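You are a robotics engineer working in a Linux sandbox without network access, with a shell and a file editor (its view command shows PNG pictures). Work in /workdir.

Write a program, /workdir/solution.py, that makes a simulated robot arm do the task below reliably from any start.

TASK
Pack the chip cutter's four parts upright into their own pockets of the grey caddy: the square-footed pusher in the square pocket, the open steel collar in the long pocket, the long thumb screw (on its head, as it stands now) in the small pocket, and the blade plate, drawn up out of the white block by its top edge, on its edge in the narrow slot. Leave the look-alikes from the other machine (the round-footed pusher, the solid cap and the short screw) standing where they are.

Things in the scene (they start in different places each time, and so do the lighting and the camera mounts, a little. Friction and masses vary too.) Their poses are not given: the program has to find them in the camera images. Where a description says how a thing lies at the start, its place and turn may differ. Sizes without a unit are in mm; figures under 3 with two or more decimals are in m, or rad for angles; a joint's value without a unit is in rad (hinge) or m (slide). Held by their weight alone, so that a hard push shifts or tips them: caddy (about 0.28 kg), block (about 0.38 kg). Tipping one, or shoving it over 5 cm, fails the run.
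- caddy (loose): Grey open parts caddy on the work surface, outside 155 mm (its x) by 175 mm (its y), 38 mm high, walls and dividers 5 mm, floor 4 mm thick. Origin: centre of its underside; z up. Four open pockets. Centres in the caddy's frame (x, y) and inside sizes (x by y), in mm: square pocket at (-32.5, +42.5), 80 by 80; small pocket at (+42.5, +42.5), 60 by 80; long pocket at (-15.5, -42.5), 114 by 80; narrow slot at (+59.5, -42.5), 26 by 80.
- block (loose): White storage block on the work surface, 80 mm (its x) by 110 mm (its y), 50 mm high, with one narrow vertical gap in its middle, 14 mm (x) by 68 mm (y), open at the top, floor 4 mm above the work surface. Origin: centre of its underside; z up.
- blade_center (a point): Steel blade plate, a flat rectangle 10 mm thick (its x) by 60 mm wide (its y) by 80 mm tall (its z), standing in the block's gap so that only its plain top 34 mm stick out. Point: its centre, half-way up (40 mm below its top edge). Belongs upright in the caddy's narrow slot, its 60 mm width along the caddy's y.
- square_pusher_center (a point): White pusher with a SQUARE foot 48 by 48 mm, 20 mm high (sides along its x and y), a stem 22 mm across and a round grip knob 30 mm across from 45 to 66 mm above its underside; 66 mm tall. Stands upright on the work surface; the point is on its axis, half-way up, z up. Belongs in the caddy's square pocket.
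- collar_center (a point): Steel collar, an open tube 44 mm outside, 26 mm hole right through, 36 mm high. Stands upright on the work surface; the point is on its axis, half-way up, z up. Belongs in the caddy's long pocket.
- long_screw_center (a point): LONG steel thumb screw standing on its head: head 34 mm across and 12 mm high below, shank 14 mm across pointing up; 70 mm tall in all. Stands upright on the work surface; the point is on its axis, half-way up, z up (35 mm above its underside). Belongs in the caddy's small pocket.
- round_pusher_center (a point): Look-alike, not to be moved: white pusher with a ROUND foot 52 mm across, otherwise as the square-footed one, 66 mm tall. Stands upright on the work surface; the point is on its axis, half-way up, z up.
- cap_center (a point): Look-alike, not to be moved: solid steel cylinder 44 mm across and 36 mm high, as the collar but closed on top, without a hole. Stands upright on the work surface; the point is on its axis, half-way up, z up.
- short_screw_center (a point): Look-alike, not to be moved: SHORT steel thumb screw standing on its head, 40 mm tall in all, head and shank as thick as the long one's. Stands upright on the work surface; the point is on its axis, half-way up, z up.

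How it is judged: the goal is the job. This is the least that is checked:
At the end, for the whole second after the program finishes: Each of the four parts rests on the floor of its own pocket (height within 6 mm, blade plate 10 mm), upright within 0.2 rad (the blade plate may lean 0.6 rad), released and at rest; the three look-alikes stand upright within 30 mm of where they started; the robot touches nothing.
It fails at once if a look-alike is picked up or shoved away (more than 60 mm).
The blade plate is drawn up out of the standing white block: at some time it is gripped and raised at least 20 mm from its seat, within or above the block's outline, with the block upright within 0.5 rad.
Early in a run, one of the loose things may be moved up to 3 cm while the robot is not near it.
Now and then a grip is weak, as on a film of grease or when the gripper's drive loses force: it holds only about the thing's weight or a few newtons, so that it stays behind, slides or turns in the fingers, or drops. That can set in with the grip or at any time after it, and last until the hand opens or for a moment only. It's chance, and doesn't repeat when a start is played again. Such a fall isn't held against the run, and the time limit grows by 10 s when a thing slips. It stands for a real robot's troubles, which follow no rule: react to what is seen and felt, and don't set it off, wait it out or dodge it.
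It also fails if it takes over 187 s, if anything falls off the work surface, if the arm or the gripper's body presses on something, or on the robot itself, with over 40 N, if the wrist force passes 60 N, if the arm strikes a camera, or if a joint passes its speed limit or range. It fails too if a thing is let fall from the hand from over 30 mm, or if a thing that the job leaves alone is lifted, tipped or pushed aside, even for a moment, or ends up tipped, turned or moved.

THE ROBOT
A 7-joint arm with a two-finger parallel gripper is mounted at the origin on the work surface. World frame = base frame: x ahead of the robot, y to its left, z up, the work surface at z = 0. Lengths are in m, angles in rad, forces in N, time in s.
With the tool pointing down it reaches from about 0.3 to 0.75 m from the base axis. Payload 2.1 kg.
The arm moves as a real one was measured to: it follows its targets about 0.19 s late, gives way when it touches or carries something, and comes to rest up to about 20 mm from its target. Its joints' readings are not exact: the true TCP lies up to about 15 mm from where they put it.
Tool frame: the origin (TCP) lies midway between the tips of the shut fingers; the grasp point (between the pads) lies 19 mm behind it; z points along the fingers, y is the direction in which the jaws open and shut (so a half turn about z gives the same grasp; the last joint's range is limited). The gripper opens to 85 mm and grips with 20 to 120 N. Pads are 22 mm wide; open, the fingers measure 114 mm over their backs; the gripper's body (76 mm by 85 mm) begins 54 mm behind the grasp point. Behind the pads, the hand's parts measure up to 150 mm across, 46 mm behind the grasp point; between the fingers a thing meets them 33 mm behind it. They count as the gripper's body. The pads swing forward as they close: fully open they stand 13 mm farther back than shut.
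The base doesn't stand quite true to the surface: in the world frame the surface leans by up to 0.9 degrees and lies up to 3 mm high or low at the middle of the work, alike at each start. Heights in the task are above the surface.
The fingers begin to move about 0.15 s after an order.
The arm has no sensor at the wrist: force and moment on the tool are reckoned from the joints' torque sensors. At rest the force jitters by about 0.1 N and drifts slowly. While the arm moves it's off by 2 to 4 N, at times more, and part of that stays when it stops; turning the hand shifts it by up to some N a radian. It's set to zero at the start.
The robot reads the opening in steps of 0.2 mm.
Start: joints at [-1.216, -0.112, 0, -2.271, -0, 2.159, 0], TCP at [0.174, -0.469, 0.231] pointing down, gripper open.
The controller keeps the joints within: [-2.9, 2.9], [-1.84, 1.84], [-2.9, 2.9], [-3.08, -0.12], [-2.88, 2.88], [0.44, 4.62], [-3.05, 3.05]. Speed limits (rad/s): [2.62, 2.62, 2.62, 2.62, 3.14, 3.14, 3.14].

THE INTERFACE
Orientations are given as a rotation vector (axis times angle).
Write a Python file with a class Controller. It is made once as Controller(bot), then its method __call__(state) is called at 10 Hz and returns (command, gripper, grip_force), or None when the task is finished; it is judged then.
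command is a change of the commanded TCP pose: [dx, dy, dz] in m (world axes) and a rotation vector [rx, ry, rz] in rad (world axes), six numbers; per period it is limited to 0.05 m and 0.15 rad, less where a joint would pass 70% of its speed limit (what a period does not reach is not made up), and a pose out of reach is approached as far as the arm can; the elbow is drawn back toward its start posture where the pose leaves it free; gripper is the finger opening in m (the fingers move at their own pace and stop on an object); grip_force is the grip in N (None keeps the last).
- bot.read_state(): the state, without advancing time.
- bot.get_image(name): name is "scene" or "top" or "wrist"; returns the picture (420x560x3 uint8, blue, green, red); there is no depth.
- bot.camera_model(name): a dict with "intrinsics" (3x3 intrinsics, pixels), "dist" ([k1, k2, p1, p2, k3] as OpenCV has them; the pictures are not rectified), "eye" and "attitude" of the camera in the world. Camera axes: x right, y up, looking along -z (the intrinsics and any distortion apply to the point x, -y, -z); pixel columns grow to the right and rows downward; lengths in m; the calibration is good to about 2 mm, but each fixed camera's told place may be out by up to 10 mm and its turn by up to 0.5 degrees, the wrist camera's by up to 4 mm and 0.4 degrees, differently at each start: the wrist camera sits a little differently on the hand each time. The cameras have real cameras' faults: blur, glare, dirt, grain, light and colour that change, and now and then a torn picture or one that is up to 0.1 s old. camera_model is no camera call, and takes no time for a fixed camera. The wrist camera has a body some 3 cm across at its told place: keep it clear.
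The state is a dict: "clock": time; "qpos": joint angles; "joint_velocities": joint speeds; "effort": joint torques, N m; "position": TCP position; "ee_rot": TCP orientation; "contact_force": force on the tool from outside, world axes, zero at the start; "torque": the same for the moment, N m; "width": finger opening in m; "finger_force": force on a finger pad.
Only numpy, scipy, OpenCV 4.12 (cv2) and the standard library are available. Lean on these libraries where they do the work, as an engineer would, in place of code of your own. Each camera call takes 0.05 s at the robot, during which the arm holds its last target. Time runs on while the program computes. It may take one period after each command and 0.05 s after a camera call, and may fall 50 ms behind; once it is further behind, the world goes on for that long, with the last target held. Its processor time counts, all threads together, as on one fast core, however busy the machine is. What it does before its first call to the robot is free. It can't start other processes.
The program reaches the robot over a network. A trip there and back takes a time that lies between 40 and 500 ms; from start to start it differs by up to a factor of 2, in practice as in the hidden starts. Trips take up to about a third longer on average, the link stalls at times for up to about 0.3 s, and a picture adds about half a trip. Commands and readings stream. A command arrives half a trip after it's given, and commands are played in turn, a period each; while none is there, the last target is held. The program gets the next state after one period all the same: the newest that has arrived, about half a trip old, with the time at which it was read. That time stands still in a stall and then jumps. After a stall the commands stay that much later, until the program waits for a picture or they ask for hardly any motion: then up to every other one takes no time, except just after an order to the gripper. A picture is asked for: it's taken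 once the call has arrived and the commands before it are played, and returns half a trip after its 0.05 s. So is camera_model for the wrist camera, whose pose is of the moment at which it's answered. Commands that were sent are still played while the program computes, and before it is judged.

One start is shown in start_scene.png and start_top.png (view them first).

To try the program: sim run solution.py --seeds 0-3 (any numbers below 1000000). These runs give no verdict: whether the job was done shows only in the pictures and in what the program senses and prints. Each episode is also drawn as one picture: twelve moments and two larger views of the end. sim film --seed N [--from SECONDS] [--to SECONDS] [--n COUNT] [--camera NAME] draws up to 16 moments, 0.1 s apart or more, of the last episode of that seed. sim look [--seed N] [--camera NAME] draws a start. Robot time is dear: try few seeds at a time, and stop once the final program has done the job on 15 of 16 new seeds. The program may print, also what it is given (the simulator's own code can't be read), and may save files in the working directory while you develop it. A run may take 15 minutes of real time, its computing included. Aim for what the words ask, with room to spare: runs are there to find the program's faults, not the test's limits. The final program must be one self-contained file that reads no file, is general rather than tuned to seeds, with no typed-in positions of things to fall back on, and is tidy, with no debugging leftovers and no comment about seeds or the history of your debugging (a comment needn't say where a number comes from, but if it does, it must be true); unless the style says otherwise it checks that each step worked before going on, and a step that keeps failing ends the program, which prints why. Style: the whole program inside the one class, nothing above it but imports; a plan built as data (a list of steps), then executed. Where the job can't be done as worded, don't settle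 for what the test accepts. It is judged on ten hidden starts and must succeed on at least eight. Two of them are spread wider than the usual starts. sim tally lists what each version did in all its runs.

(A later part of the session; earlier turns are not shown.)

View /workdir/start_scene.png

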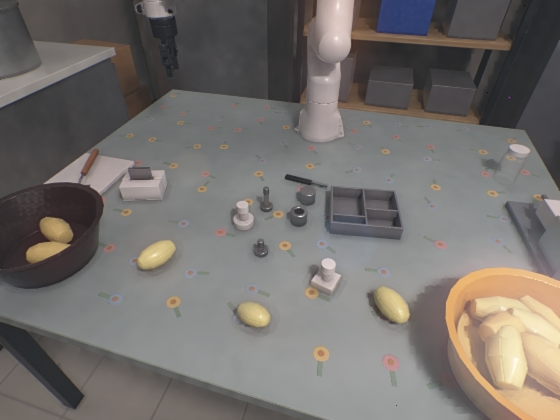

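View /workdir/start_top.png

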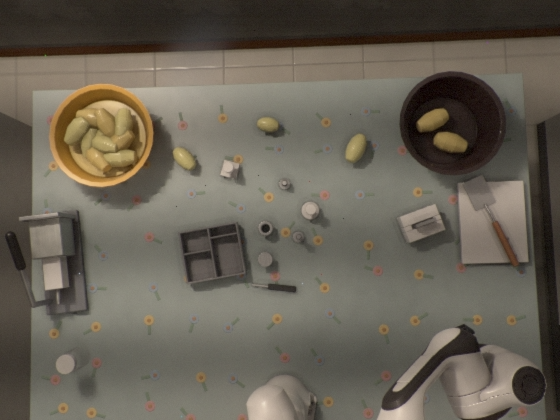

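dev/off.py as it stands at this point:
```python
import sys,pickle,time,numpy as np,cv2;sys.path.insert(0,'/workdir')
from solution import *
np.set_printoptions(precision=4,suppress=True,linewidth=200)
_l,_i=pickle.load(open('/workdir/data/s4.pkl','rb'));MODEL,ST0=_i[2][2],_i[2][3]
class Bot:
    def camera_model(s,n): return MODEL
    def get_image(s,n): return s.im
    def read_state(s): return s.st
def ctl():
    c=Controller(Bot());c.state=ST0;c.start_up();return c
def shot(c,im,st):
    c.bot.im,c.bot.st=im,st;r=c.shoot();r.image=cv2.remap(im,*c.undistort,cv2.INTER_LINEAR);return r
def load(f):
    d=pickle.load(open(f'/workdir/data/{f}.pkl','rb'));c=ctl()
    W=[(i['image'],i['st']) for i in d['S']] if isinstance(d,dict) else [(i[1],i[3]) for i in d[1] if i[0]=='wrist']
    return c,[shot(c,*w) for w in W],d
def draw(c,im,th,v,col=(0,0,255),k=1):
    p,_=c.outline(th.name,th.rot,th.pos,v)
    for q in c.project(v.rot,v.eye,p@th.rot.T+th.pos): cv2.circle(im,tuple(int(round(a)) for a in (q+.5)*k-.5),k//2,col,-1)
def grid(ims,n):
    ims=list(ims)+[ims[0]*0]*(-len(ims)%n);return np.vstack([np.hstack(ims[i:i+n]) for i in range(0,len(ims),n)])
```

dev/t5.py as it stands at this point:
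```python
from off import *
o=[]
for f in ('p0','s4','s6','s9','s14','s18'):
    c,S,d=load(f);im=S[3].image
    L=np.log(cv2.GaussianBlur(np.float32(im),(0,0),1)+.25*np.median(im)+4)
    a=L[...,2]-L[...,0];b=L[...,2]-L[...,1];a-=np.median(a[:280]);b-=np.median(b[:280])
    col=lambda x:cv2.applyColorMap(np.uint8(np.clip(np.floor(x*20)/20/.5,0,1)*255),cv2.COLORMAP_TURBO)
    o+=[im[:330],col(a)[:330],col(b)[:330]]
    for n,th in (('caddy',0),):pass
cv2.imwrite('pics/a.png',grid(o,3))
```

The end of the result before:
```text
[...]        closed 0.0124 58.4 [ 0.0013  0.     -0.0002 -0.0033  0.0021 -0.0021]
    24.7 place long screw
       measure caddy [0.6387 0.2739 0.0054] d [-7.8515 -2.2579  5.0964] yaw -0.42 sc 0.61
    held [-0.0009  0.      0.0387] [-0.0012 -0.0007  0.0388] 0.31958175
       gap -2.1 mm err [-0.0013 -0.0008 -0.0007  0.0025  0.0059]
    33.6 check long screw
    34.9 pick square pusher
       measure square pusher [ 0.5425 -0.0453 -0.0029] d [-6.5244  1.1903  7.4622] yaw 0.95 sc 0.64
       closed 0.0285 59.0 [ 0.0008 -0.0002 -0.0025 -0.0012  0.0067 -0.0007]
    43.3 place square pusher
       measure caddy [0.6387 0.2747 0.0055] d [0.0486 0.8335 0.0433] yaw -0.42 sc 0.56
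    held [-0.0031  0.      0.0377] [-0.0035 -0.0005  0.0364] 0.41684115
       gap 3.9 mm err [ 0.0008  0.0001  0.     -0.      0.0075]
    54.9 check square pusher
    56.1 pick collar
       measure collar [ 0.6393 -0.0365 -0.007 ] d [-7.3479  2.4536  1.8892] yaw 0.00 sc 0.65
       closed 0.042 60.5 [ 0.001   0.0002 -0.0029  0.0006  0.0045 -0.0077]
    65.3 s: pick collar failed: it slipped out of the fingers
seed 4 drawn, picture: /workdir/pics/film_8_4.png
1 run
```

```bash
cd /workdir; cat > dev/rv.py <<'E'
from off import *
f=sys.argv[1];c,S,d=load(f);c.mount_pos=d['model'][2];V=[c.make_view(s) for s in S]
lo=int(sys.argv[2]) if len(sys.argv)>2 else 4
ims=[]
for k in range(lo,min(len(S),lo+12)):
    im=S[k].image.copy();im=np.uint8(255*(im/255)**.8);im[V[k].sharp[...,2]==0,0]=110
    B={}
    for th,idx in d['F']:
        if k in idx and (th['name'] not in B or th['score']>B[th['name']]['score']):B[th['name']]=th
    for j,th in enumerate(B.values()):
        draw(c,im,Record(**th),V[k],[(0,0,255),(0,255,0),(255,0,255),(0,255,255)][j%4]);cv2.putText(im,'%s %.2f'%(th['name'],th['score']),(4,34+16*j),0,.5,(0,255,255),1)
    cv2.putText(im,'%d %.1f %s'%(k,d['S'][k]['st']['clock'],d['S'][k]['tag']),(4,16),0,.5,(255,255,255),1);ims.append(im)
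cv2.imwrite('pics/a.png',grid(ims,3))
E
cat > dev/tr.py <<'E'
import pickle,sys,numpy as np
d=pickle.load(open(f'/workdir/data/{sys.argv[1]}.pkl','rb'))
for l in d['L']:
    if float(sys.argv[2])<=l['clock']<=float(sys.argv[3]):
        print('%.2f gz %5.1f z %5.1f err %5.1f %5.1f | %3d %3d %3d F %5.1f %5.1f %5.1f op %2d w %4.1f ff %4.1f %s'%(l['clock'],l['goal'][2]*1e3,l['position'][2]*1e3,*l['err'][:2]*1e3,*l['err'][3:]*1e3,*l['contact_force'],l['op']*1e3,l['width']*1e3,l['finger_force'],l['tag'][-6:]))
E
python3 dev/rv.py r4; python3 dev/tr.py r4 15 34;echo; python3 dev/tr.py r4 50 55;echo;  python3 dev/tr.py r4 62 66
```

View /workdir/pics/a.png

View /workdir/pics/film_8_4.png

```text
15.77 gz 339.6 z 346.5 err  -3.5 -11.0 |   0  20 -42 F   6.7   0.1   0.3 op 85 w 84.9 ff  0.0  screw
15.88 gz 327.6 z 346.5 err  -2.8 -25.1 |   0  20 -80 F   6.7   0.2   0.3 op 85 w 84.9 ff  0.0  screw
15.97 gz 312.1 z 346.5 err  -2.0 -43.5 |   0  20 -131 F   6.7   0.2   0.3 op 85 w 84.9 ff  0.0  screw
16.03 gz 293.7 z 346.5 err  -1.0 -65.3 |   0  20 -190 F   6.7   0.2   0.3 op 85 w 84.9 ff  0.0  screw
16.18 gz 273.2 z 346.5 err  -0.0 -89.3 |   1  20 -256 F   6.1   0.3   0.2 op 85 w 84.9 ff  0.0  screw
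16.27 gz 251.2 z 346.1 err   0.0 -112.9 |   3  19 -322 F   5.6  -0.1   0.2 op 85 w 84.9 ff  0.0  screw
16.35 gz 228.6 z 344.0 err   0.2 -135.4 |   6  16 -385 F   5.2  -0.3   1.3 op 85 w 84.9 ff  0.0  screw
16.48 gz 206.0 z 333.5 err  -0.4 -149.1 |  14   1 -424 F   5.6   0.1   2.5 op 85 w 84.9 ff  0.0  screw
16.58 gz 184.0 z 317.1 err  -3.1 -159.0 |  19  -3 -449 F   6.3   0.9   0.2 op 85 w 84.9 ff  0.0  screw
16.68 gz 163.5 z 297.9 err  -5.5 -163.1 |  22  -6 -462 F   5.5  -0.8   1.6 op 85 w 84.9 ff  0.0  screw
16.77 gz 145.1 z 280.1 err  -6.9 -164.7 |  24  -8 -469 F   4.9  -0.2   0.1 op 85 w 84.9 ff  0.0  screw
16.88 gz 129.6 z 256.1 err  -8.0 -153.6 |  24 -10 -446 F   3.7  -1.7  -0.1 op 85 w 84.9 ff  0.0  screw
16.98 gz 117.6 z 233.4 err  -8.1 -139.2 |  24 -11 -413 F   3.3  -0.8   1.1 op 85 w 84.9 ff  0.0  screw
17.08 gz 109.9 z 208.9 err  -7.2 -117.2 |  24 -11 -360 F   4.2   0.5   0.8 op 85 w 84.9 ff  0.0  screw
17.16 gz 107.2 z 193.2 err  -5.5 -99.4 |  24 -10 -315 F   3.4  -1.6   0.5 op 85 w 84.9 ff  0.0  screw
17.25 gz 107.2 z 175.6 err  -3.2 -75.3 |  22  -9 -252 F   3.7  -1.7  -0.6 op 85 w 84.9 ff  0.0  screw
17.38 gz 107.2 z 152.0 err  -0.7 -44.5 |  21  -7 -170 F   4.3  -0.5   1.0 op 85 w 84.9 ff  0.0  screw
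17.47 gz 107.2 z 138.7 err   0.1 -28.3 |  20  -7 -126 F   3.5  -1.6   0.1 op 85 w 84.9 ff  0.0  screw
17.56 gz 107.2 z 125.8 err   0.7 -13.8 |  19  -9 -85 F   2.9  -0.2   0.2 op 85 w 84.9 ff  0.0  screw
17.67 gz 107.2 z 114.2 err   0.8  -1.6 |  19 -11 -51 F   3.4  -0.6  -0.3 op 85 w 84.9 ff  0.0  screw
17.77 gz 107.2 z 107.6 err   0.6   4.4 |  20 -13 -33 F   3.5  -0.7  -0.5 op 85 w 84.9 ff  0.0  screw
17.88 gz 107.2 z 105.7 err   0.6   5.5 |  20 -14 -26 F   3.0   0.2   0.4 op 85 w 84.9 ff  0.0  screw
17.98 gz 107.2 z 105.7 err  -0.1   3.4 |  18 -13  19 F   3.0   0.1   0.6 op 40 w 84.9 ff  0.0  screw
18.69 gz 107.2 z 105.5 err  -1.3   3.5 |  18 -12 109 F   3.4  -1.0   0.5 op 40 w 84.9 ff  0.0  screw
18.79 gz 107.2 z 105.5 err  -2.5   3.4 |  19 -12 199 F   3.2  -0.8   0.5 op 40 w 84.9 ff  0.0  screw
18.89 gz 107.2 z 105.5 err  -3.0   3.4 |  19 -11 240 F   3.3  -0.9   0.5 op 40 w 84.9 ff  0.0  screw
18.98 gz 104.1 z 105.5 err  -3.0   3.4 |  19 -11 239 F   3.3  -1.0   0.5 op 40 w 84.9 ff  0.0  screw
19.09 gz  96.7 z 105.5 err  -3.0   2.8 |  19 -11 238 F   3.3  -1.2   0.0 op 40 w 81.5 ff  0.0  screw
19.20 gz  87.9 z 105.4 err  -3.0   1.2 |  17 -12 195 F   3.2  -0.7   0.0 op 40 w 67.1 ff  0.0  screw
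19.29 gz  80.5 z 105.3 err  -2.9   0.4 |  15 -13 130 F   3.9  -0.7  -0.2 op 40 w 53.7 ff  0.0  screw
19.38 gz  77.4 z 105.3 err  -3.0   0.5 |  13 -13  76 F   3.3  -1.3   0.6 op 40 w 41.2 ff  0.0  screw
19.45 gz  77.4 z 105.1 err  -3.0   0.9 |  12 -13  43 F   3.5  -1.0   0.6 op 40 w 40.0 ff  0.0  screw
19.57 gz  77.4 z 104.1 err  -2.7   1.2 |  11 -11  23 F   3.9  -0.2   1.0 op 40 w 40.0 ff  0.0  screw
19.70 gz  77.4 z  99.5 err  -1.4   0.8 |  10  -7  16 F   3.8  -0.5   1.5 op 40 w 40.0 ff  0.0  screw
19.79 gz  77.4 z  93.3 err  -0.5   0.5 |  10  -6  14 F   2.8  -0.2   1.0 op 40 w 40.0 ff  0.0  screw
19.89 gz  77.4 z  85.7 err   0.4   0.3 |  11  -6  10 F   2.8   0.2   1.4 op 40 w 40.0 ff  0.0  screw
20.00 gz  75.5 z  79.4 err   0.7   0.5 |  11  -7   2 F   3.2   0.0  -0.1 op 40 w 40.0 ff  0.0  screw
20.10 gz  70.4 z  76.9 err   0.7   0.8 |  10  -8  -3 F   3.4  -0.3  -0.4 op 40 w 40.0 ff  0.0  screw
20.19 gz  63.1 z  76.7 err   0.4   1.0 |  10  -7  -7 F   3.3  -0.3   0.1 op 40 w 40.0 ff  0.0  screw
20.30 gz  54.9 z  76.8 err  -0.0   1.1 |   9  -5 -11 F   3.4  -0.4   0.1 op 40 w 40.0 ff  0.0  screw
20.39 gz  46.6 z  76.8 err  -0.3   1.1 |   9  -4 -13 F   3.5  -0.2   0.1 op 40 w 40.0 ff  0.0  screw
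20.48 gz  39.4 z  76.8 err  -0.5   1.2 |   8  -3 -15 F   3.8  -0.0   0.3 op 40 w 40.0 ff  0.0  screw
20.59 gz  34.3 z  76.1 err  -0.3   1.2 |   8  -2 -15 F   3.9  -0.3   0.5 op 40 w 40.0 ff  0.0  screw
20.68 gz  32.4 z  74.0 err   0.2   1.2 |   7   0 -16 F   3.5  -0.2   0.7 op 40 w 40.0 ff  0.0  screw
20.80 gz  32.4 z  68.0 err   0.9   1.1 |   7   2 -16 F   3.4  -0.9   1.0 op 40 w 40.0 ff  0.0  screw
20.88 gz  32.4 z  61.6 err   1.3   1.2 |   8   2 -17 F   3.2  -1.0   1.3 op 40 w 40.0 ff  0.0  screw
20.98 gz  32.4 z  52.8 err   1.8   1.2 |   8   2 -17 F   2.5  -0.4   0.8 op 40 w 40.0 ff  0.0  screw
21.08 gz  32.4 z  44.1 err   2.1   1.4 |   8   2 -16 F   1.5  -0.4   1.0 op 40 w 40.0 ff  0.0  screw
21.18 gz  32.4 z  37.5 err   2.6   1.5 |   8   0 -15 F   2.0  -0.4   1.2 op 40 w 40.0 ff  0.0  screw
21.30 gz  32.4 z  32.2 err   3.4   1.5 |   7  -1 -13 F   2.3  -1.2   0.9 op 40 w 40.0 ff  0.0  screw
21.40 gz  32.4 z  31.3 err   3.6   1.4 |   5  -1 -12 F   2.2  -1.0   0.9 op 40 w 40.0 ff  0.0  screw
21.48 gz  32.4 z  31.3 err   3.6   1.3 |   4  -1 -11 F   2.6  -0.9   1.1 op 40 w 40.0 ff  0.0  screw
21.59 gz  32.4 z  31.3 err   3.6   1.1 |   3  -1  -9 F   2.3  -0.6   1.3 op 40 w 40.0 ff  0.0  screw
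21.67 gz  32.4 z  31.3 err   3.6   1.0 |   2  -1  -8 F   2.3  -0.5   1.4 op 40 w 40.0 ff  0.0  screw
21.78 gz  32.4 z  31.3 err   3.6   0.8 |   1  -1  -6 F   2.4  -0.6   1.6 op 40 w 40.0 ff  0.0  screw
21.88 gz  32.4 z  31.3 err   3.6   0.7 |   0  -1  -5 F   2.3  -0.7   1.7 op 40 w 40.0 ff  0.0  screw
21.98 gz  32.4 z  31.3 err   3.5   0.5 |   0  -1  -4 F   2.5  -0.6   1.6 op 40 w 40.0 ff  0.0  screw
22.10 gz  32.4 z  31.4 err   3.3   0.3 |  -1  -1  -3 F   2.5  -0.5   1.6 op 40 w 40.0 ff  0.0  screw
22.17 gz  32.4 z  31.6 err   3.0   0.3 |  -2   0  -2 F   2.6  -0.5   1.5 op 40 w 40.0 ff  0.0  screw
22.28 gz  32.4 z  31.9 err   2.4   0.2 |  -2   0  -2 F   2.8  -0.0   1.3 op 40 w 40.0 ff  0.0  screw
22.35 gz  32.4 z  32.2 err   2.0   0.1 |  -2   0  -2 F   2.7  -0.0   1.3 op 40 w 40.0 ff  0.0  screw
22.49 gz  32.4 z  32.6 err   1.3   0.0 |  -3   2  -2 F   2.6  -0.1   1.4 op 33 w 40.0 ff  0.0  screw
22.57 gz  32.4 z  32.9 err   0.9  -0.1 |  -3   2  -2 F   2.6  -0.1   1.1 op 26 w 40.0 ff  0.0  screw
22.68 gz  32.4 z  33.2 err   0.4  -0.2 |  -3   3  -2 F   2.6  -0.2   0.9 op 19 w 40.0 ff  0.0  screw
22.77 gz  32.4 z  33.4 err  -0.0  -0.2 |  -3   4  -2 F   2.6  -0.1   0.9 op 12 w 40.0 ff  0.0  screw
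22.88 gz  32.4 z  33.7 err  -0.4  -0.3 |  -3   5  -2 F   2.9  -0.4   0.9 op  5 w 40.0 ff  0.0  screw
23.00 gz  32.4 z  33.9 err  -0.8  -0.4 |  -4   5  -2 F   3.0  -0.3   0.6 op  0 w 37.6 ff  0.0  screw
23.09 gz  32.4 z  33.9 err  -0.8  -0.5 |  -4   5  -2 F   2.9  -0.4   0.8 op  0 w 31.7 ff  0.0  screw
23.20 gz  32.4 z  34.0 err  -0.9  -0.5 |  -4   5  -2 F   2.9  -0.4   0.8 op  0 w 23.7 ff  0.0  screw
23.29 gz  32.4 z  34.0 err  -0.9  -0.5 |  -4   5  -2 F   2.7  -0.6   1.3 op  0 w 17.6 ff  0.3  screw
23.40 gz  32.4 z  34.1 err  -1.2  -0.5 |  -4   6  -2 F   2.5  -0.5   0.6 op  0 w 12.4 ff 58.3  screw
23.46 gz  32.4 z  34.1 err  -1.2  -0.5 |  -4   6  -2 F   2.6  -0.6   1.2 op  0 w 12.4 ff 58.4  screw
23.59 gz  34.5 z  34.1 err  -1.2  -0.5 |  -5   6  -1 F   2.7  -0.6   1.0 op  0 w 12.4 ff 58.4  screw
23.69 gz  40.4 z  34.1 err  -1.2  -0.5 |  -5   6  -1 F   2.6  -0.6   0.9 op  0 w 12.4 ff 58.4  screw
23.79 gz  49.1 z  34.1 err  -1.2  -0.5 |  -5   6  -1 F   2.6  -0.7   0.9 op  0 w 12.4 ff 58.4  screw
23.90 gz  60.0 z  34.1 err  -1.2  -0.5 |  -5   6  -1 F   2.6  -0.6   0.8 op  0 w 12.4 ff 58.4  screw
24.00 gz  72.0 z  34.1 err  -1.2  -0.5 |  -5   6  -1 F   2.5  -0.7   0.9 op  0 w 12.4 ff 58.4  screw
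24.09 gz  84.5 z  34.1 err  -1.2  -0.4 |  -5   6  -1 F   2.4  -0.7   0.7 op  0 w 12.4 ff 58.4  screw
24.20 gz  96.6 z  34.3 err  -1.5  -0.6 |  -5   6  -1 F   2.5  -0.6  -0.5 op  0 w 12.4 ff 58.4  screw
24.27 gz 107.4 z  34.8 err  -2.3  -0.7 |  -5   8  -1 F   2.7  -0.5  -0.7 op  0 w 12.4 ff 58.4  screw
24.38 gz 116.2 z  37.7 err  -5.3  -0.9 |  -6  14  -1 F   2.3   0.3  -1.6 op  0 w 12.4 ff 58.4  screw
24.48 gz 122.0 z  44.7 err  -7.8  -1.1 |  -6  18  -1 F   3.1  -0.6  -3.0 op  0 w 12.4 ff 58.4  screw
24.58 gz 124.2 z  55.1 err  -9.0  -1.4 |  -7  17  -2 F   3.3  -0.3  -2.0 op  0 w 12.4 ff 58.4  screw
24.68 gz 124.3 z  67.2 err  -8.0   1.3 |  -8  16  -1 F   4.0   0.0  -1.3 op  0 w 12.4 ff 58.4  screw
24.78 gz 124.5 z  82.5 err  -3.2   9.0 |  -9  16   1 F   4.0  -0.8  -1.8 op  0 w 12.4 ff 58.4  screw
24.89 gz 124.9 z  96.5 err   5.2  21.4 | -10  16   6 F   3.4  -0.8  -1.7 op  0 w 12.4 ff 58.4  screw
24.98 gz 125.5 z 106.2 err  16.4  37.6 | -11  16  12 F   2.8  -0.7  -1.3 op  0 w 12.4 ff 58.4  screw
25.10 gz 126.1 z 114.9 err  30.1  56.8 | -12  14  20 F   3.4  -1.0  -1.2 op  0 w 12.4 ff 58.4  screw
25.20 gz 126.8 z 118.5 err  44.4  78.2 | -12  14  28 F   3.7  -0.7  -1.6 op  0 w 12.4 ff 58.4  screw
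25.29 gz 127.5 z 119.2 err  58.8 100.0 | -12  15  34 F   3.1  -1.4  -1.9 op  0 w 12.4 ff 58.4  screw
25.39 gz 128.3 z 120.2 err  73.0 118.9 | -12  15  39 F   2.5  -2.3  -1.8 op  0 w 12.4 ff 58.4  screw
25.48 gz 129.0 z 122.3 err  84.6 133.9 | -13  16  45 F   2.9  -2.6  -2.0 op  0 w 12.4 ff 58.4  screw
25.60 gz 129.8 z 125.6 err  90.2 139.4 | -13  18  47 F   2.9  -1.6  -1.3 op  0 w 12.4 ff 58.4  screw
25.68 gz 130.4 z 127.6 err  95.2 144.8 | -14  19  49 F   4.5  -0.7  -0.8 op  0 w 12.4 ff 58.4  screw
25.77 gz 131.1 z 129.1 err  97.4 146.0 | -14  19  49 F   2.8  -1.8  -0.3 op  0 w 12.4 ff 58.4  screw
25.88 gz 131.6 z 130.3 err  93.4 137.3 | -15  19  45 F   3.8  -1.3   0.1 op  0 w 12.4 ff 58.4  screw
25.98 gz 132.0 z 131.1 err  86.0 124.2 | -15  18  40 F   3.4  -0.4  -1.1 op  0 w 12.4 ff 58.4  screw
26.09 gz 132.2 z 131.6 err  75.5 106.7 | -15  17  32 F   4.2  -0.9  -0.2 op  0 w 12.4 ff 58.4  screw
26.18 gz 132.3 z 132.0 err  65.5  90.4 | -15  15  25 F   4.5  -0.9  -1.1 op  0 w 12.4 ff 58.4  screw
26.28 gz 132.3 z 132.4 err  50.6  66.8 | -15  14  15 F   4.2  -1.0  -2.1 op  0 w 12.4 ff 58.4  screw
26.38 gz 132.3 z 132.5 err  38.0  46.9 | -15  13   7 F   2.5  -0.8  -2.4 op  0 w 12.4 ff 58.4  screw
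26.47 gz 132.3 z 132.4 err  28.6  32.3 | -15  11   0 F   2.8  -0.6  -1.7 op  0 w 12.4 ff 58.4  screw
26.59 gz 132.3 z 131.6 err  16.9  14.5 | -16  10  -6 F   3.9  -0.7  -0.6 op  0 w 12.4 ff 58.4  screw
26.68 gz 132.3 z 130.5 err  10.3   5.3 | -17  10 -10 F   2.8   0.2  -1.1 op  0 w 12.4 ff 58.4  screw
26.79 gz 132.3 z 128.8 err   4.9  -0.5 | -18  10 -12 F   2.9   0.2  -0.6 op  0 w 12.4 ff 58.4  screw
26.88 gz 132.3 z 127.7 err   2.2  -1.8 | -19  10 -12 F   2.8   0.3  -1.1 op  0 w 12.4 ff 58.4  screw
26.98 gz 132.3 z 127.3 err   0.6  -1.3 | -18  10 -11 F   2.6   0.1  -1.2 op  0 w 12.4 ff 58.4  screw
27.10 gz 132.3 z 127.8 err  -0.5   3.3 | -11  14  -9 F   2.8   0.3  -0.6 op  0 w 12.4 ff 58.4  screw
27.83 gz 132.3 z 128.5 err   1.0   9.2 | -11  14  -9 F   3.3   0.3  -0.0 op  0 w 12.4 ff 58.4  screw
27.96 gz 132.3 z 128.4 err   2.5  15.1 | -10  14  -8 F   3.2   0.3  -0.0 op  0 w 12.4 ff 58.4  screw
28.07 gz 132.3 z 128.5 err   3.1  17.7 | -10  14  -8 F   3.2   0.3  -0.0 op  0 w 12.4 ff 58.4  screw
28.16 gz 128.7 z 128.5 err   3.1  17.7 | -10  14  -8 F   3.2   0.2  -0.1 op  0 w 12.4 ff 58.4  screw
28.26 gz 120.2 z 128.7 err   3.2  17.4 | -10  14  -8 F   3.4  -0.3  -0.4 op  0 w 12.4 ff 58.4  screw
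28.36 gz 110.0 z 129.4 err   3.1  15.4 |  -9  13 -10 F   3.5  -1.3   0.0 op  0 w 12.4 ff 58.4  screw
28.46 gz 101.4 z 130.2 err   2.5  11.1 |  -8  13 -13 F   3.9  -1.7  -0.1 op  0 w 12.4 ff 58.4  screw
28.52 gz  97.8 z 130.5 err   2.0   7.4 |  -8  13 -14 F   4.0  -2.1   0.2 op  0 w 12.4 ff 58.4  screw
28.64 gz  97.8 z 129.6 err   1.0   2.3 |  -7  15 -15 F   3.3  -1.2   0.4 op  0 w 12.4 ff 58.4  screw
28.76 gz  97.8 z 125.2 err   1.3   1.0 |  -5  12 -16 F   3.9  -0.7   0.1 op  0 w 12.4 ff 58.4  screw
28.86 gz  97.8 z 118.5 err   2.7   2.3 |  -1   4 -16 F   3.4  -1.5  -0.3 op  0 w 12.4 ff 58.4  screw
28.97 gz  97.8 z 109.3 err   4.3   4.3 |   3  -4 -14 F   2.7  -0.4  -0.3 op  0 w 12.4 ff 58.4  screw
29.02 gz  97.8 z 105.0 err   4.6   4.8 |   5  -7 -14 F   3.7   0.0  -0.9 op  0 w 12.4 ff 58.4  screw
29.17 gz  97.8 z  95.1 err   5.4   5.2 |   9 -13 -14 F   4.1   0.2  -1.4 op  0 w 12.4 ff 58.4  screw
29.24 gz  97.8 z  93.3 err   5.1   4.9 |  10 -14 -13 F   4.2   0.1  -2.2 op  0 w 12.4 ff 58.4  screw
29.36 gz  97.8 z  93.6 err   3.7   3.8 |  10 -10 -11 F   3.8  -0.1  -1.9 op  0 w 12.4 ff 58.4  screw
29.46 gz  97.8 z  94.8 err   2.5   3.1 |   9  -7  -9 F   3.5  -0.1  -2.1 op  0 w 12.4 ff 58.4  screw
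29.56 gz  97.8 z  95.9 err   1.5   2.4 |   7  -5  -7 F   3.0  -0.7  -2.3 op  0 w 12.4 ff 58.4  screw
29.66 gz  97.8 z  96.4 err   0.8   1.9 |   6  -3  -5 F   2.7  -0.9  -2.6 op  0 w 12.4 ff 58.4  screw
29.75 gz  93.8 z  96.6 err   0.2   1.3 |   6  -2  -3 F   2.6  -1.0  -3.0 op  0 w 12.4 ff 58.4 /lower
29.84 gz  89.8 z  96.8 err  -0.3   0.7 |   5  -1  -1 F   2.9  -0.9  -2.8 op  0 w 12.4 ff 58.4 /lower
29.96 gz  85.8 z  97.2 err  -0.9   0.0 |   4   0   0 F   2.9  -1.4  -2.8 op  0 w 12.4 ff 58.4 /lower
30.06 gz  81.8 z  97.7 err  -1.3  -0.5 |   2   0   1 F   2.9  -1.3  -2.8 op  0 w 12.4 ff 58.4 /lower
30.16 gz  77.8 z  98.1 err  -1.5  -0.8 |   1   0   2 F   3.0  -1.0  -2.7 op  0 w 12.4 ff 58.4 /lower
30.26 gz  73.8 z  98.0 err  -1.4  -1.0 |   1   0   3 F   3.3  -0.8  -2.4 op  0 w 12.4 ff 58.4 /lower
30.36 gz  69.8 z  96.4 err  -0.9  -0.9 |   1  -1   3 F   3.5  -0.2  -2.4 op  0 w 12.4 ff 58.4 /lower
30.46 gz  65.8 z  93.2 err  -0.5  -0.9 |   1  -3   4 F   3.7   0.0  -2.7 op  0 w 12.4 ff 58.4 /lower
30.56 gz  61.8 z  89.0 err  -0.6  -1.1 |   1  -4   4 F   3.7   0.6  -2.3 op  0 w 12.4 ff 58.4 /lower
30.65 gz  60.3 z  84.8 err  -0.9  -1.2 |   0  -4   4 F   3.4   0.9  -1.9 op  0 w 12.4 ff 58.4 /lower
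30.76 gz  58.8 z  79.9 err  -1.1  -1.4 |   0  -4   5 F   3.9   0.9  -2.0 op  0 w 12.4 ff 58.4 /lower
30.86 gz  57.3 z  75.8 err  -1.3  -1.5 |   0  -3   5 F   3.7   0.7  -2.0 op  0 w 12.4 ff 58.4 /lower
30.93 gz  55.8 z  73.2 err  -1.5  -1.5 |   0  -3   5 F   3.5   0.2  -2.0 op  0 w 12.4 ff 58.4 /lower
31.05 gz  54.3 z  68.5 err  -1.9  -1.7 |   0  -2   5 F   3.0  -0.3  -2.3 op  0 w 12.4 ff 58.4 /lower
31.17 gz  52.8 z  64.4 err  -2.3  -1.8 |   0  -1   6 F   3.3  -0.8  -2.5 op  0 w 12.4 ff 58.4 /lower
31.26 gz  51.3 z  61.9 err  -2.4  -1.8 |   0  -1   6 F   3.7  -1.0  -2.3 op  0 w 12.4 ff 58.4 /lower
31.36 gz  49.8 z  60.2 err  -2.7  -1.8 |  -1   0   6 F   3.4  -1.1  -1.9 op  0 w 12.4 ff 58.4 /lower
31.43 gz  48.3 z  59.3 err  -2.9  -1.8 |  -1   0   6 F   3.4  -1.2  -1.8 op  0 w 12.4 ff 58.4 /lower
31.55 gz  46.8 z  58.3 err  -3.3  -1.9 |  -1   1   6 F   3.1  -1.6  -1.7 op  0 w 12.4 ff 58.4 /lower
31.67 gz  45.3 z  56.9 err  -3.4  -1.9 |  -1   2   6 F   3.3  -1.6  -1.5 op  0 w 12.4 ff 58.4 /lower
31.76 gz  43.8 z  55.6 err  -3.3  -1.8 |  -1   2   6 F   3.3  -1.5  -1.8 op  0 w 12.4 ff 58.4 /lower
31.84 gz  42.3 z  54.3 err  -3.1  -1.7 |  -1   3   6 F   3.2  -1.7  -1.8 op  0 w 12.4 ff 58.4 /lower
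31.95 gz  40.8 z  52.5 err  -2.8  -1.5 |  -1   3   6 F   3.4  -2.0  -1.1 op  0 w 12.4 ff 58.4 /lower
32.06 gz  39.3 z  50.8 err  -2.3  -1.3 |  -1   3   5 F   2.8  -2.0  -1.0 op  0 w 12.4 ff 58.4 /lower
32.15 gz  37.8 z  49.4 err  -1.9  -1.1 |   0   2   5 F   2.5  -2.2  -1.4 op  0 w 12.4 ff 58.4 /lower
32.27 gz  47.7 z  47.7 err  -1.3  -0.8 |   0   2   5 F   2.4  -2.0  -1.8 op 30 w 12.4 ff 58.4  screw
32.33 gz  47.7 z  46.7 err  -1.0  -0.6 |   0   2   5 F   2.5  -1.3  -2.2 op 30 w 12.4 ff 58.4  screw
32.42 gz  47.7 z  45.5 err  -0.6  -0.4 |   0   1   5 F   2.6  -1.3  -2.4 op 30 w 12.4 ff 58.4  screw
32.53 gz  47.7 z  43.8 err  -0.1  -0.2 |   0   1   5 F   2.5  -1.2  -2.3 op 30 w 12.4 ff 58.4  screw
32.62 gz  47.7 z  42.5 err   0.3   0.0 |   0   1   5 F   2.7  -0.9  -2.2 op 30 w 12.4 ff 58.4  screw
32.75 gz  47.7 z  42.4 err   0.1  -0.0 |   0   1   5 F   2.5  -1.1  -0.1 op 30 w 12.4 ff 58.7  screw
32.84 gz  47.7 z  42.6 err  -0.0  -0.0 |   0   2   5 F   2.4  -0.8  -0.7 op 30 w 24.6 ff  0.0  screw
32.95 gz  52.1 z  43.8 err  -0.4  -0.2 |   0   3   5 F   2.4  -1.4  -0.7 op 30 w 30.0 ff  0.0  screw
33.06 gz  63.6 z  44.7 err  -0.8  -0.4 |  -1   4   5 F   2.4  -1.3  -1.0 op 30 w 30.0 ff  0.0  screw
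33.17 gz  79.2 z  45.1 err  -0.9  -0.5 |  -1   5   5 F   2.3  -1.3  -0.9 op 30 w 30.0 ff  0.0  screw
33.24 gz  96.3 z  45.1 err  -0.9  -0.5 |  -1   5   5 F   2.3  -1.3  -1.0 op 30 w 30.0 ff  0.0  screw
33.34 gz 111.9 z  45.1 err  -0.9  -0.4 |  -1   5   6 F   2.3  -1.3  -1.0 op 30 w 30.0 ff  0.0  screw
33.46 gz 123.4 z  45.4 err  -1.0  -0.5 |  -1   5   6 F   2.5  -1.2  -1.3 op 30 w 30.0 ff  0.0  screw
33.53 gz 127.8 z  46.7 err  -1.4  -0.6 |  -1   7   6 F   2.5  -1.4  -1.2 op 30 w 30.0 ff  0.0  screw
33.62 gz 127.8 z  51.7 err  -3.2  -1.3 |  -4  13   6 F   2.8  -1.8  -2.2 op 85 w 30.0 ff  0.0  screw
33.75 gz 127.8 z  65.9 err  -6.3  -2.4 |  -8  24   6 F   3.4  -1.6  -1.3 op 85 w 30.0 ff  0.0  screw
33.84 gz 127.8 z  81.1 err  -6.9  -2.5 |  -8  26   6 F   4.1  -1.0  -0.4 op 85 w 30.0 ff  0.0  screw
33.84 gz 127.8 z  81.1 err  -6.9  -2.5 |  -8  26   6 F   4.1  -1.0  -0.4 op 85 w 30.0 ff  0.0  screw
33.84 gz 127.8 z  81.1 err  -6.9  -2.5 |  -8  26   6 F   4.1  -1.0  -0.4 op 85 w 30.0 ff  0.0  screw

50.01 gz  95.8 z  90.8 err   1.4   2.4 |   0  -2  -3 F   7.2  -0.9   0.1 op  0 w 28.5 ff 59.1 pusher
50.09 gz  95.8 z  90.7 err   1.6   2.0 |   0  -2   0 F   7.2  -1.3   0.0 op  0 w 28.5 ff 59.1 pusher
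50.19 gz  95.8 z  90.7 err   1.6   1.5 |   0  -2   1 F   6.9  -1.3  -0.1 op  0 w 28.5 ff 59.1 pusher
50.29 gz  95.8 z  90.8 err   1.6   1.1 |   0  -1   3 F   6.8  -1.4  -0.2 op  0 w 28.5 ff 59.1 pusher
50.41 gz  95.8 z  90.8 err   1.6   0.7 |  -1   0   5 F   6.8  -1.2  -0.6 op  0 w 28.5 ff 59.1 pusher
50.52 gz  95.8 z  90.9 err   1.6   0.4 |  -1   0   6 F   6.9  -1.3  -0.8 op  0 w 28.5 ff 59.1 pusher
50.62 gz  95.8 z  90.9 err   1.7   0.2 |  -1   0   6 F   7.0  -1.0  -1.0 op  0 w 28.5 ff 59.1 pusher
50.69 gz  95.8 z  91.1 err   1.7   0.1 |  -1   0   6 F   6.9  -1.2  -1.1 op  0 w 28.5 ff 59.1 pusher
50.80 gz  95.8 z  91.7 err   1.6  -0.2 |  -1   0   6 F   6.7  -1.2  -1.4 op  0 w 28.5 ff 59.1 pusher
50.88 gz  95.8 z  92.3 err   1.4  -0.2 |  -1   1   6 F   7.2  -1.4  -1.8 op  0 w 28.5 ff 59.1 pusher
50.98 gz  91.8 z  93.1 err   1.1  -0.3 |  -1   2   6 F   7.2  -1.4  -1.9 op  0 w 28.5 ff 59.1 /lower
51.11 gz  87.8 z  93.9 err   0.9  -0.4 |  -1   3   6 F   7.6  -1.3  -2.1 op  0 w 28.5 ff 59.1 /lower
51.20 gz  83.8 z  94.5 err   0.6  -0.5 |  -2   4   6 F   7.6  -1.1  -2.1 op  0 w 28.5 ff 59.1 /lower
51.31 gz  79.8 z  95.1 err   0.5  -0.4 |  -2   5   6 F   7.5  -0.9  -2.1 op  0 w 28.5 ff 59.1 /lower
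51.42 gz  75.8 z  95.6 err   0.3  -0.4 |  -2   6   6 F   7.4  -0.8  -2.0 op  0 w 28.5 ff 59.1 /lower
51.48 gz  71.8 z  95.8 err   0.2  -0.4 |  -2   6   6 F   7.4  -0.8  -1.6 op  0 w 28.5 ff 59.1 /lower
51.62 gz  67.8 z  95.7 err   0.1  -0.2 |  -1   6   6 F   7.3  -0.9  -1.9 op  0 w 28.5 ff 59.1 /lower
51.70 gz  63.8 z  95.5 err   0.2  -0.0 |  -1   6   7 F   7.4  -1.0  -1.7 op  0 w 28.5 ff 59.1 /lower
51.78 gz  59.8 z  94.4 err   0.6   0.2 |   0   5   7 F   7.4  -1.3  -1.3 op  0 w 28.5 ff 59.1 /lower
51.91 gz  58.3 z  90.7 err   1.5   0.8 |   1   1   7 F   7.0  -0.8  -0.5 op  0 w 28.5 ff 59.1 /lower
52.01 gz  56.8 z  86.4 err   1.8   0.9 |   2   0   7 F   7.1  -0.6  -0.9 op  0 w 28.5 ff 59.1 /lower
52.09 gz  55.3 z  82.5 err   1.9   1.0 |   2  -1   7 F   7.0  -1.1  -0.7 op  0 w 28.5 ff 59.1 /lower
52.20 gz  53.8 z  77.5 err   2.1   1.1 |   2  -2   7 F   6.6  -0.6  -0.6 op  0 w 28.5 ff 59.1 /lower
52.30 gz  52.3 z  73.2 err   2.2   1.2 |   3  -3   7 F   6.6  -1.4  -0.7 op  0 w 28.5 ff 59.1 /lower
52.40 gz  50.8 z  69.3 err   2.3   1.2 |   3  -4   7 F   6.2  -1.1  -0.9 op  0 w 28.5 ff 59.1 /lower
52.49 gz  49.3 z  66.6 err   2.4   1.2 |   3  -5   7 F   6.3  -0.9  -1.3 op  0 w 28.5 ff 59.1 /lower
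52.61 gz  47.8 z  64.5 err   2.4   1.2 |   3  -5   7 F   6.2  -1.3  -1.0 op  0 w 28.5 ff 59.1 /lower
52.72 gz  46.3 z  63.3 err   2.3   1.1 |   3  -4   7 F   6.2  -1.9  -0.5 op  0 w 28.5 ff 59.1 /lower
52.79 gz  44.8 z  62.5 err   2.2   1.0 |   3  -4   7 F   6.2  -1.6  -0.1 op  0 w 28.5 ff 59.1 /lower
52.87 gz  43.3 z  61.7 err   2.0   0.9 |   2  -4   7 F   5.9  -1.5  -0.2 op  0 w 28.5 ff 59.1 /lower
53.01 gz  41.8 z  59.7 err   1.8   0.7 |   2  -3   7 F   6.0  -1.7  -0.4 op  0 w 28.5 ff 59.1 /lower
53.11 gz  40.3 z  58.2 err   1.5   0.6 |   1  -2   7 F   5.7  -1.8  -0.6 op  0 w 28.5 ff 59.1 /lower
53.20 gz  38.8 z  56.7 err   1.3   0.5 |   1  -1   7 F   5.8  -1.5  -0.8 op  0 w 28.5 ff 59.1 /lower
53.30 gz  37.3 z  55.0 err   1.2   0.4 |   0  -1   7 F   5.9  -1.2  -0.3 op  0 w 28.5 ff 59.1 /lower
53.41 gz  35.8 z  53.4 err   1.0   0.2 |   0   0   7 F   6.4  -1.6  -0.1 op  0 w 28.5 ff 59.1 /lower
53.52 gz  51.7 z  51.7 err   0.8   0.1 |   0   0   7 F   6.3  -1.5   0.6 op 46 w 28.5 ff 59.1 pusher
53.62 gz  51.7 z  50.2 err   0.8   0.0 |   0   0   7 F   6.3  -1.3   0.6 op 46 w 28.5 ff 59.1 pusher
53.67 gz  51.7 z  49.3 err   0.7  -0.0 |   0   0   7 F   6.1  -1.3   0.2 op 46 w 28.5 ff 59.1 pusher
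53.81 gz  51.7 z  47.4 err   0.7  -0.1 |   0   0   7 F   5.9  -0.8  -0.1 op 46 w 28.5 ff 59.1 pusher
53.92 gz  51.7 z  45.7 err   0.6  -0.1 |   0   0   7 F   5.9  -0.8   0.1 op 46 w 28.5 ff 59.1 pusher
54.00 gz  51.7 z  45.3 err   0.6  -0.1 |   0   1   7 F   5.4  -1.2  -0.6 op 46 w 28.5 ff 59.1 pusher
54.11 gz  51.7 z  48.4 err  -1.7  -1.2 |  -3   6   7 F   5.1  -1.0   0.1 op 46 w 42.9 ff  0.0 pusher
54.21 gz  55.8 z  52.3 err  -3.8  -2.3 |  -6  12   7 F   5.0  -0.5  -0.1 op 46 w 46.1 ff  0.0 pusher
54.32 gz  66.4 z  54.6 err  -4.7  -2.8 |  -8  15   7 F   5.1  -0.9  -0.0 op 46 w 46.1 ff  0.0 pusher
54.41 gz  80.9 z  55.1 err  -4.8  -2.9 |  -8  15   7 F   5.1  -1.0  -0.2 op 46 w 46.1 ff  0.0 pusher
54.51 gz  96.7 z  55.1 err  -4.8  -2.9 |  -8  15   7 F   5.1  -0.9  -0.3 op 46 w 46.1 ff  0.0 pusher
54.61 gz 111.1 z  55.1 err  -4.8  -2.8 |  -8  16   7 F   5.2  -0.9  -0.2 op 46 w 46.1 ff  0.0 pusher
54.70 gz 121.7 z  55.2 err  -4.9  -2.8 |  -7  16   7 F   5.2  -0.7  -0.2 op 46 w 46.1 ff  0.0 pusher
54.82 gz 125.8 z  57.2 err  -5.7  -3.2 |  -9  18   7 F   5.1  -0.9  -0.6 op 46 w 46.1 ff  0.0 pusher
54.92 gz 125.8 z  63.7 err  -7.5  -4.1 | -11  24   7 F   4.2  -0.8  -1.0 op 85 w 46.1 ff  0.0 pusher

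62.02 gz   6.0 z   8.1 err   4.6  -0.4 |  -2   0  -1 F   6.0  -1.5   0.1 op 69 w 70.0 ff  0.0 collar
62.12 gz   6.0 z   8.1 err   4.6  -0.3 |  -1   0  -2 F   5.9  -1.3   0.2 op 69 w 70.0 ff  0.0 collar
62.22 gz   6.0 z   8.1 err   4.6  -0.2 |   0   0  -3 F   6.0  -1.6   0.2 op 69 w 70.0 ff  0.0 collar
62.32 gz   6.0 z   8.2 err   4.5  -0.1 |   0   0  -4 F   5.9  -1.5   0.3 op 69 w 70.0 ff  0.0 collar
62.42 gz   6.0 z   8.3 err   4.3  -0.0 |   0   0  -5 F   5.8  -1.5   0.2 op 69 w 70.0 ff  0.0 collar
62.52 gz   6.0 z   8.6 err   3.9   0.0 |   0   0  -6 F   5.8  -1.8   0.3 op 69 w 70.0 ff  0.0 collar
62.62 gz   6.0 z   8.9 err   3.6   0.1 |   0   1  -6 F   5.5  -1.6   0.1 op 69 w 70.0 ff  0.0 collar
62.69 gz   6.0 z   9.1 err   3.2   0.2 |   0   2  -7 F   5.5  -1.8   0.3 op 69 w 70.0 ff  0.0 collar
62.81 gz   6.0 z   9.5 err   2.7   0.2 |   0   3  -7 F   5.2  -1.7   0.5 op 69 w 70.0 ff  0.0 collar
62.92 gz   6.0 z   9.5 err   2.1   0.2 |   0   3  -7 F   5.0  -2.2   0.7 op 69 w 70.0 ff  0.0 collar
63.02 gz   6.0 z   9.3 err   1.6   0.2 |   0   4  -7 F   4.7  -2.3   0.6 op 69 w 70.0 ff  0.0 collar
63.12 gz   6.0 z   8.9 err   1.0   0.2 |   0   4  -7 F   4.6  -2.1   0.8 op 62 w 70.0 ff  0.0 collar
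63.22 gz   6.0 z   8.4 err   0.4   0.3 |   0   4  -7 F   4.8  -1.9   0.9 op 55 w 70.0 ff  0.0 collar
63.31 gz   6.0 z   7.9 err  -0.1   0.2 |   0   4  -7 F   4.7  -2.0   0.9 op 48 w 70.0 ff  0.0 collar
63.42 gz   6.0 z   7.2 err  -0.6   0.3 |   0   4  -7 F   4.9  -1.7   1.0 op 41 w 70.0 ff  0.0 collar
63.52 gz   6.0 z   6.8 err  -1.0   0.3 |   0   4  -7 F   5.0  -1.8   1.1 op 34 w 70.0 ff  0.0 collar
63.60 gz   6.0 z   6.3 err  -1.3   0.3 |   0   4  -7 F   5.0  -1.8   1.1 op  0 w 70.0 ff  0.0 collar
63.72 gz   6.0 z   6.0 err  -1.5   0.3 |   0   4  -7 F   5.4  -2.0   0.9 op  0 w 62.5 ff  0.0 collar
63.82 gz   6.0 z   5.8 err  -1.6   0.3 |   0   4  -7 F   5.4  -2.0   1.0 op  0 w 55.4 ff  0.0 collar
63.90 gz   6.0 z   5.8 err  -1.7   0.3 |   0   4  -7 F   5.3  -2.0   1.1 op  0 w 49.0 ff  0.0 collar
64.02 gz   6.0 z   6.3 err  -2.4   0.3 |   0   5  -8 F   5.9  -2.3   0.3 op  0 w 42.2 ff 50.3 collar
64.10 gz   6.0 z   6.3 err  -2.5   0.3 |   0   6  -8 F   5.3  -2.3   1.4 op  0 w 42.0 ff 60.5 collar
64.22 gz   8.2 z   6.3 err  -2.5   0.4 |   0   6  -8 F   5.4  -2.4   1.3 op  0 w 42.0 ff 60.5 collar
64.31 gz  14.2 z   6.3 err  -2.4   0.3 |   0   5  -8 F   5.5  -2.3   1.3 op  0 w 42.0 ff 60.5 collar
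64.42 gz  23.2 z   6.3 err  -2.5   0.4 |   0   6  -8 F   5.1  -2.2   2.0 op  0 w 41.7 ff 69.9 collar
64.50 gz  34.3 z   6.1 err  -2.4   0.3 |   0   5  -8 F   5.7  -1.9   2.0 op  0 w 42.7 ff 12.5 collar
64.62 gz  46.7 z   6.0 err  -2.4   0.4 |   0   5  -8 F   5.5  -2.0   1.4 op  0 w 42.7 ff  9.7 collar
64.72 gz  59.6 z   6.1 err  -2.5   0.3 |   0   5  -9 F   5.3  -2.0   1.2 op  0 w 42.7 ff  9.7 collar
64.78 gz  72.0 z   6.1 err  -2.5   0.3 |   0   5  -9 F   5.3  -1.8   0.4 op  0 w 42.7 ff  9.6 collar
64.92 gz  83.1 z   7.4 err  -4.2   0.4 |   0   9  -9 F   5.4  -2.4  -0.4 op  0 w 42.7 ff  9.2 collar
65.02 gz  92.1 z  10.9 err  -7.6   0.6 |   0  16 -10 F   6.2  -2.2  -1.5 op  0 w 42.7 ff  8.2 collar
65.12 gz  98.1 z  18.1 err -10.1   0.7 |   0  20 -10 F   5.5  -1.8  -1.5 op  0 w 42.7 ff  6.3 collar
65.21 gz 100.3 z  28.3 err -11.2   0.7 |   0  20 -10 F   6.1  -0.5  -0.9 op  0 w 42.5 ff  9.4 collar
65.33 gz 100.3 z  44.4 err -12.1   0.6 |  -1  20  -9 F   6.2  -0.6  -0.2 op  0 w 34.2 ff  0.0 collar
```

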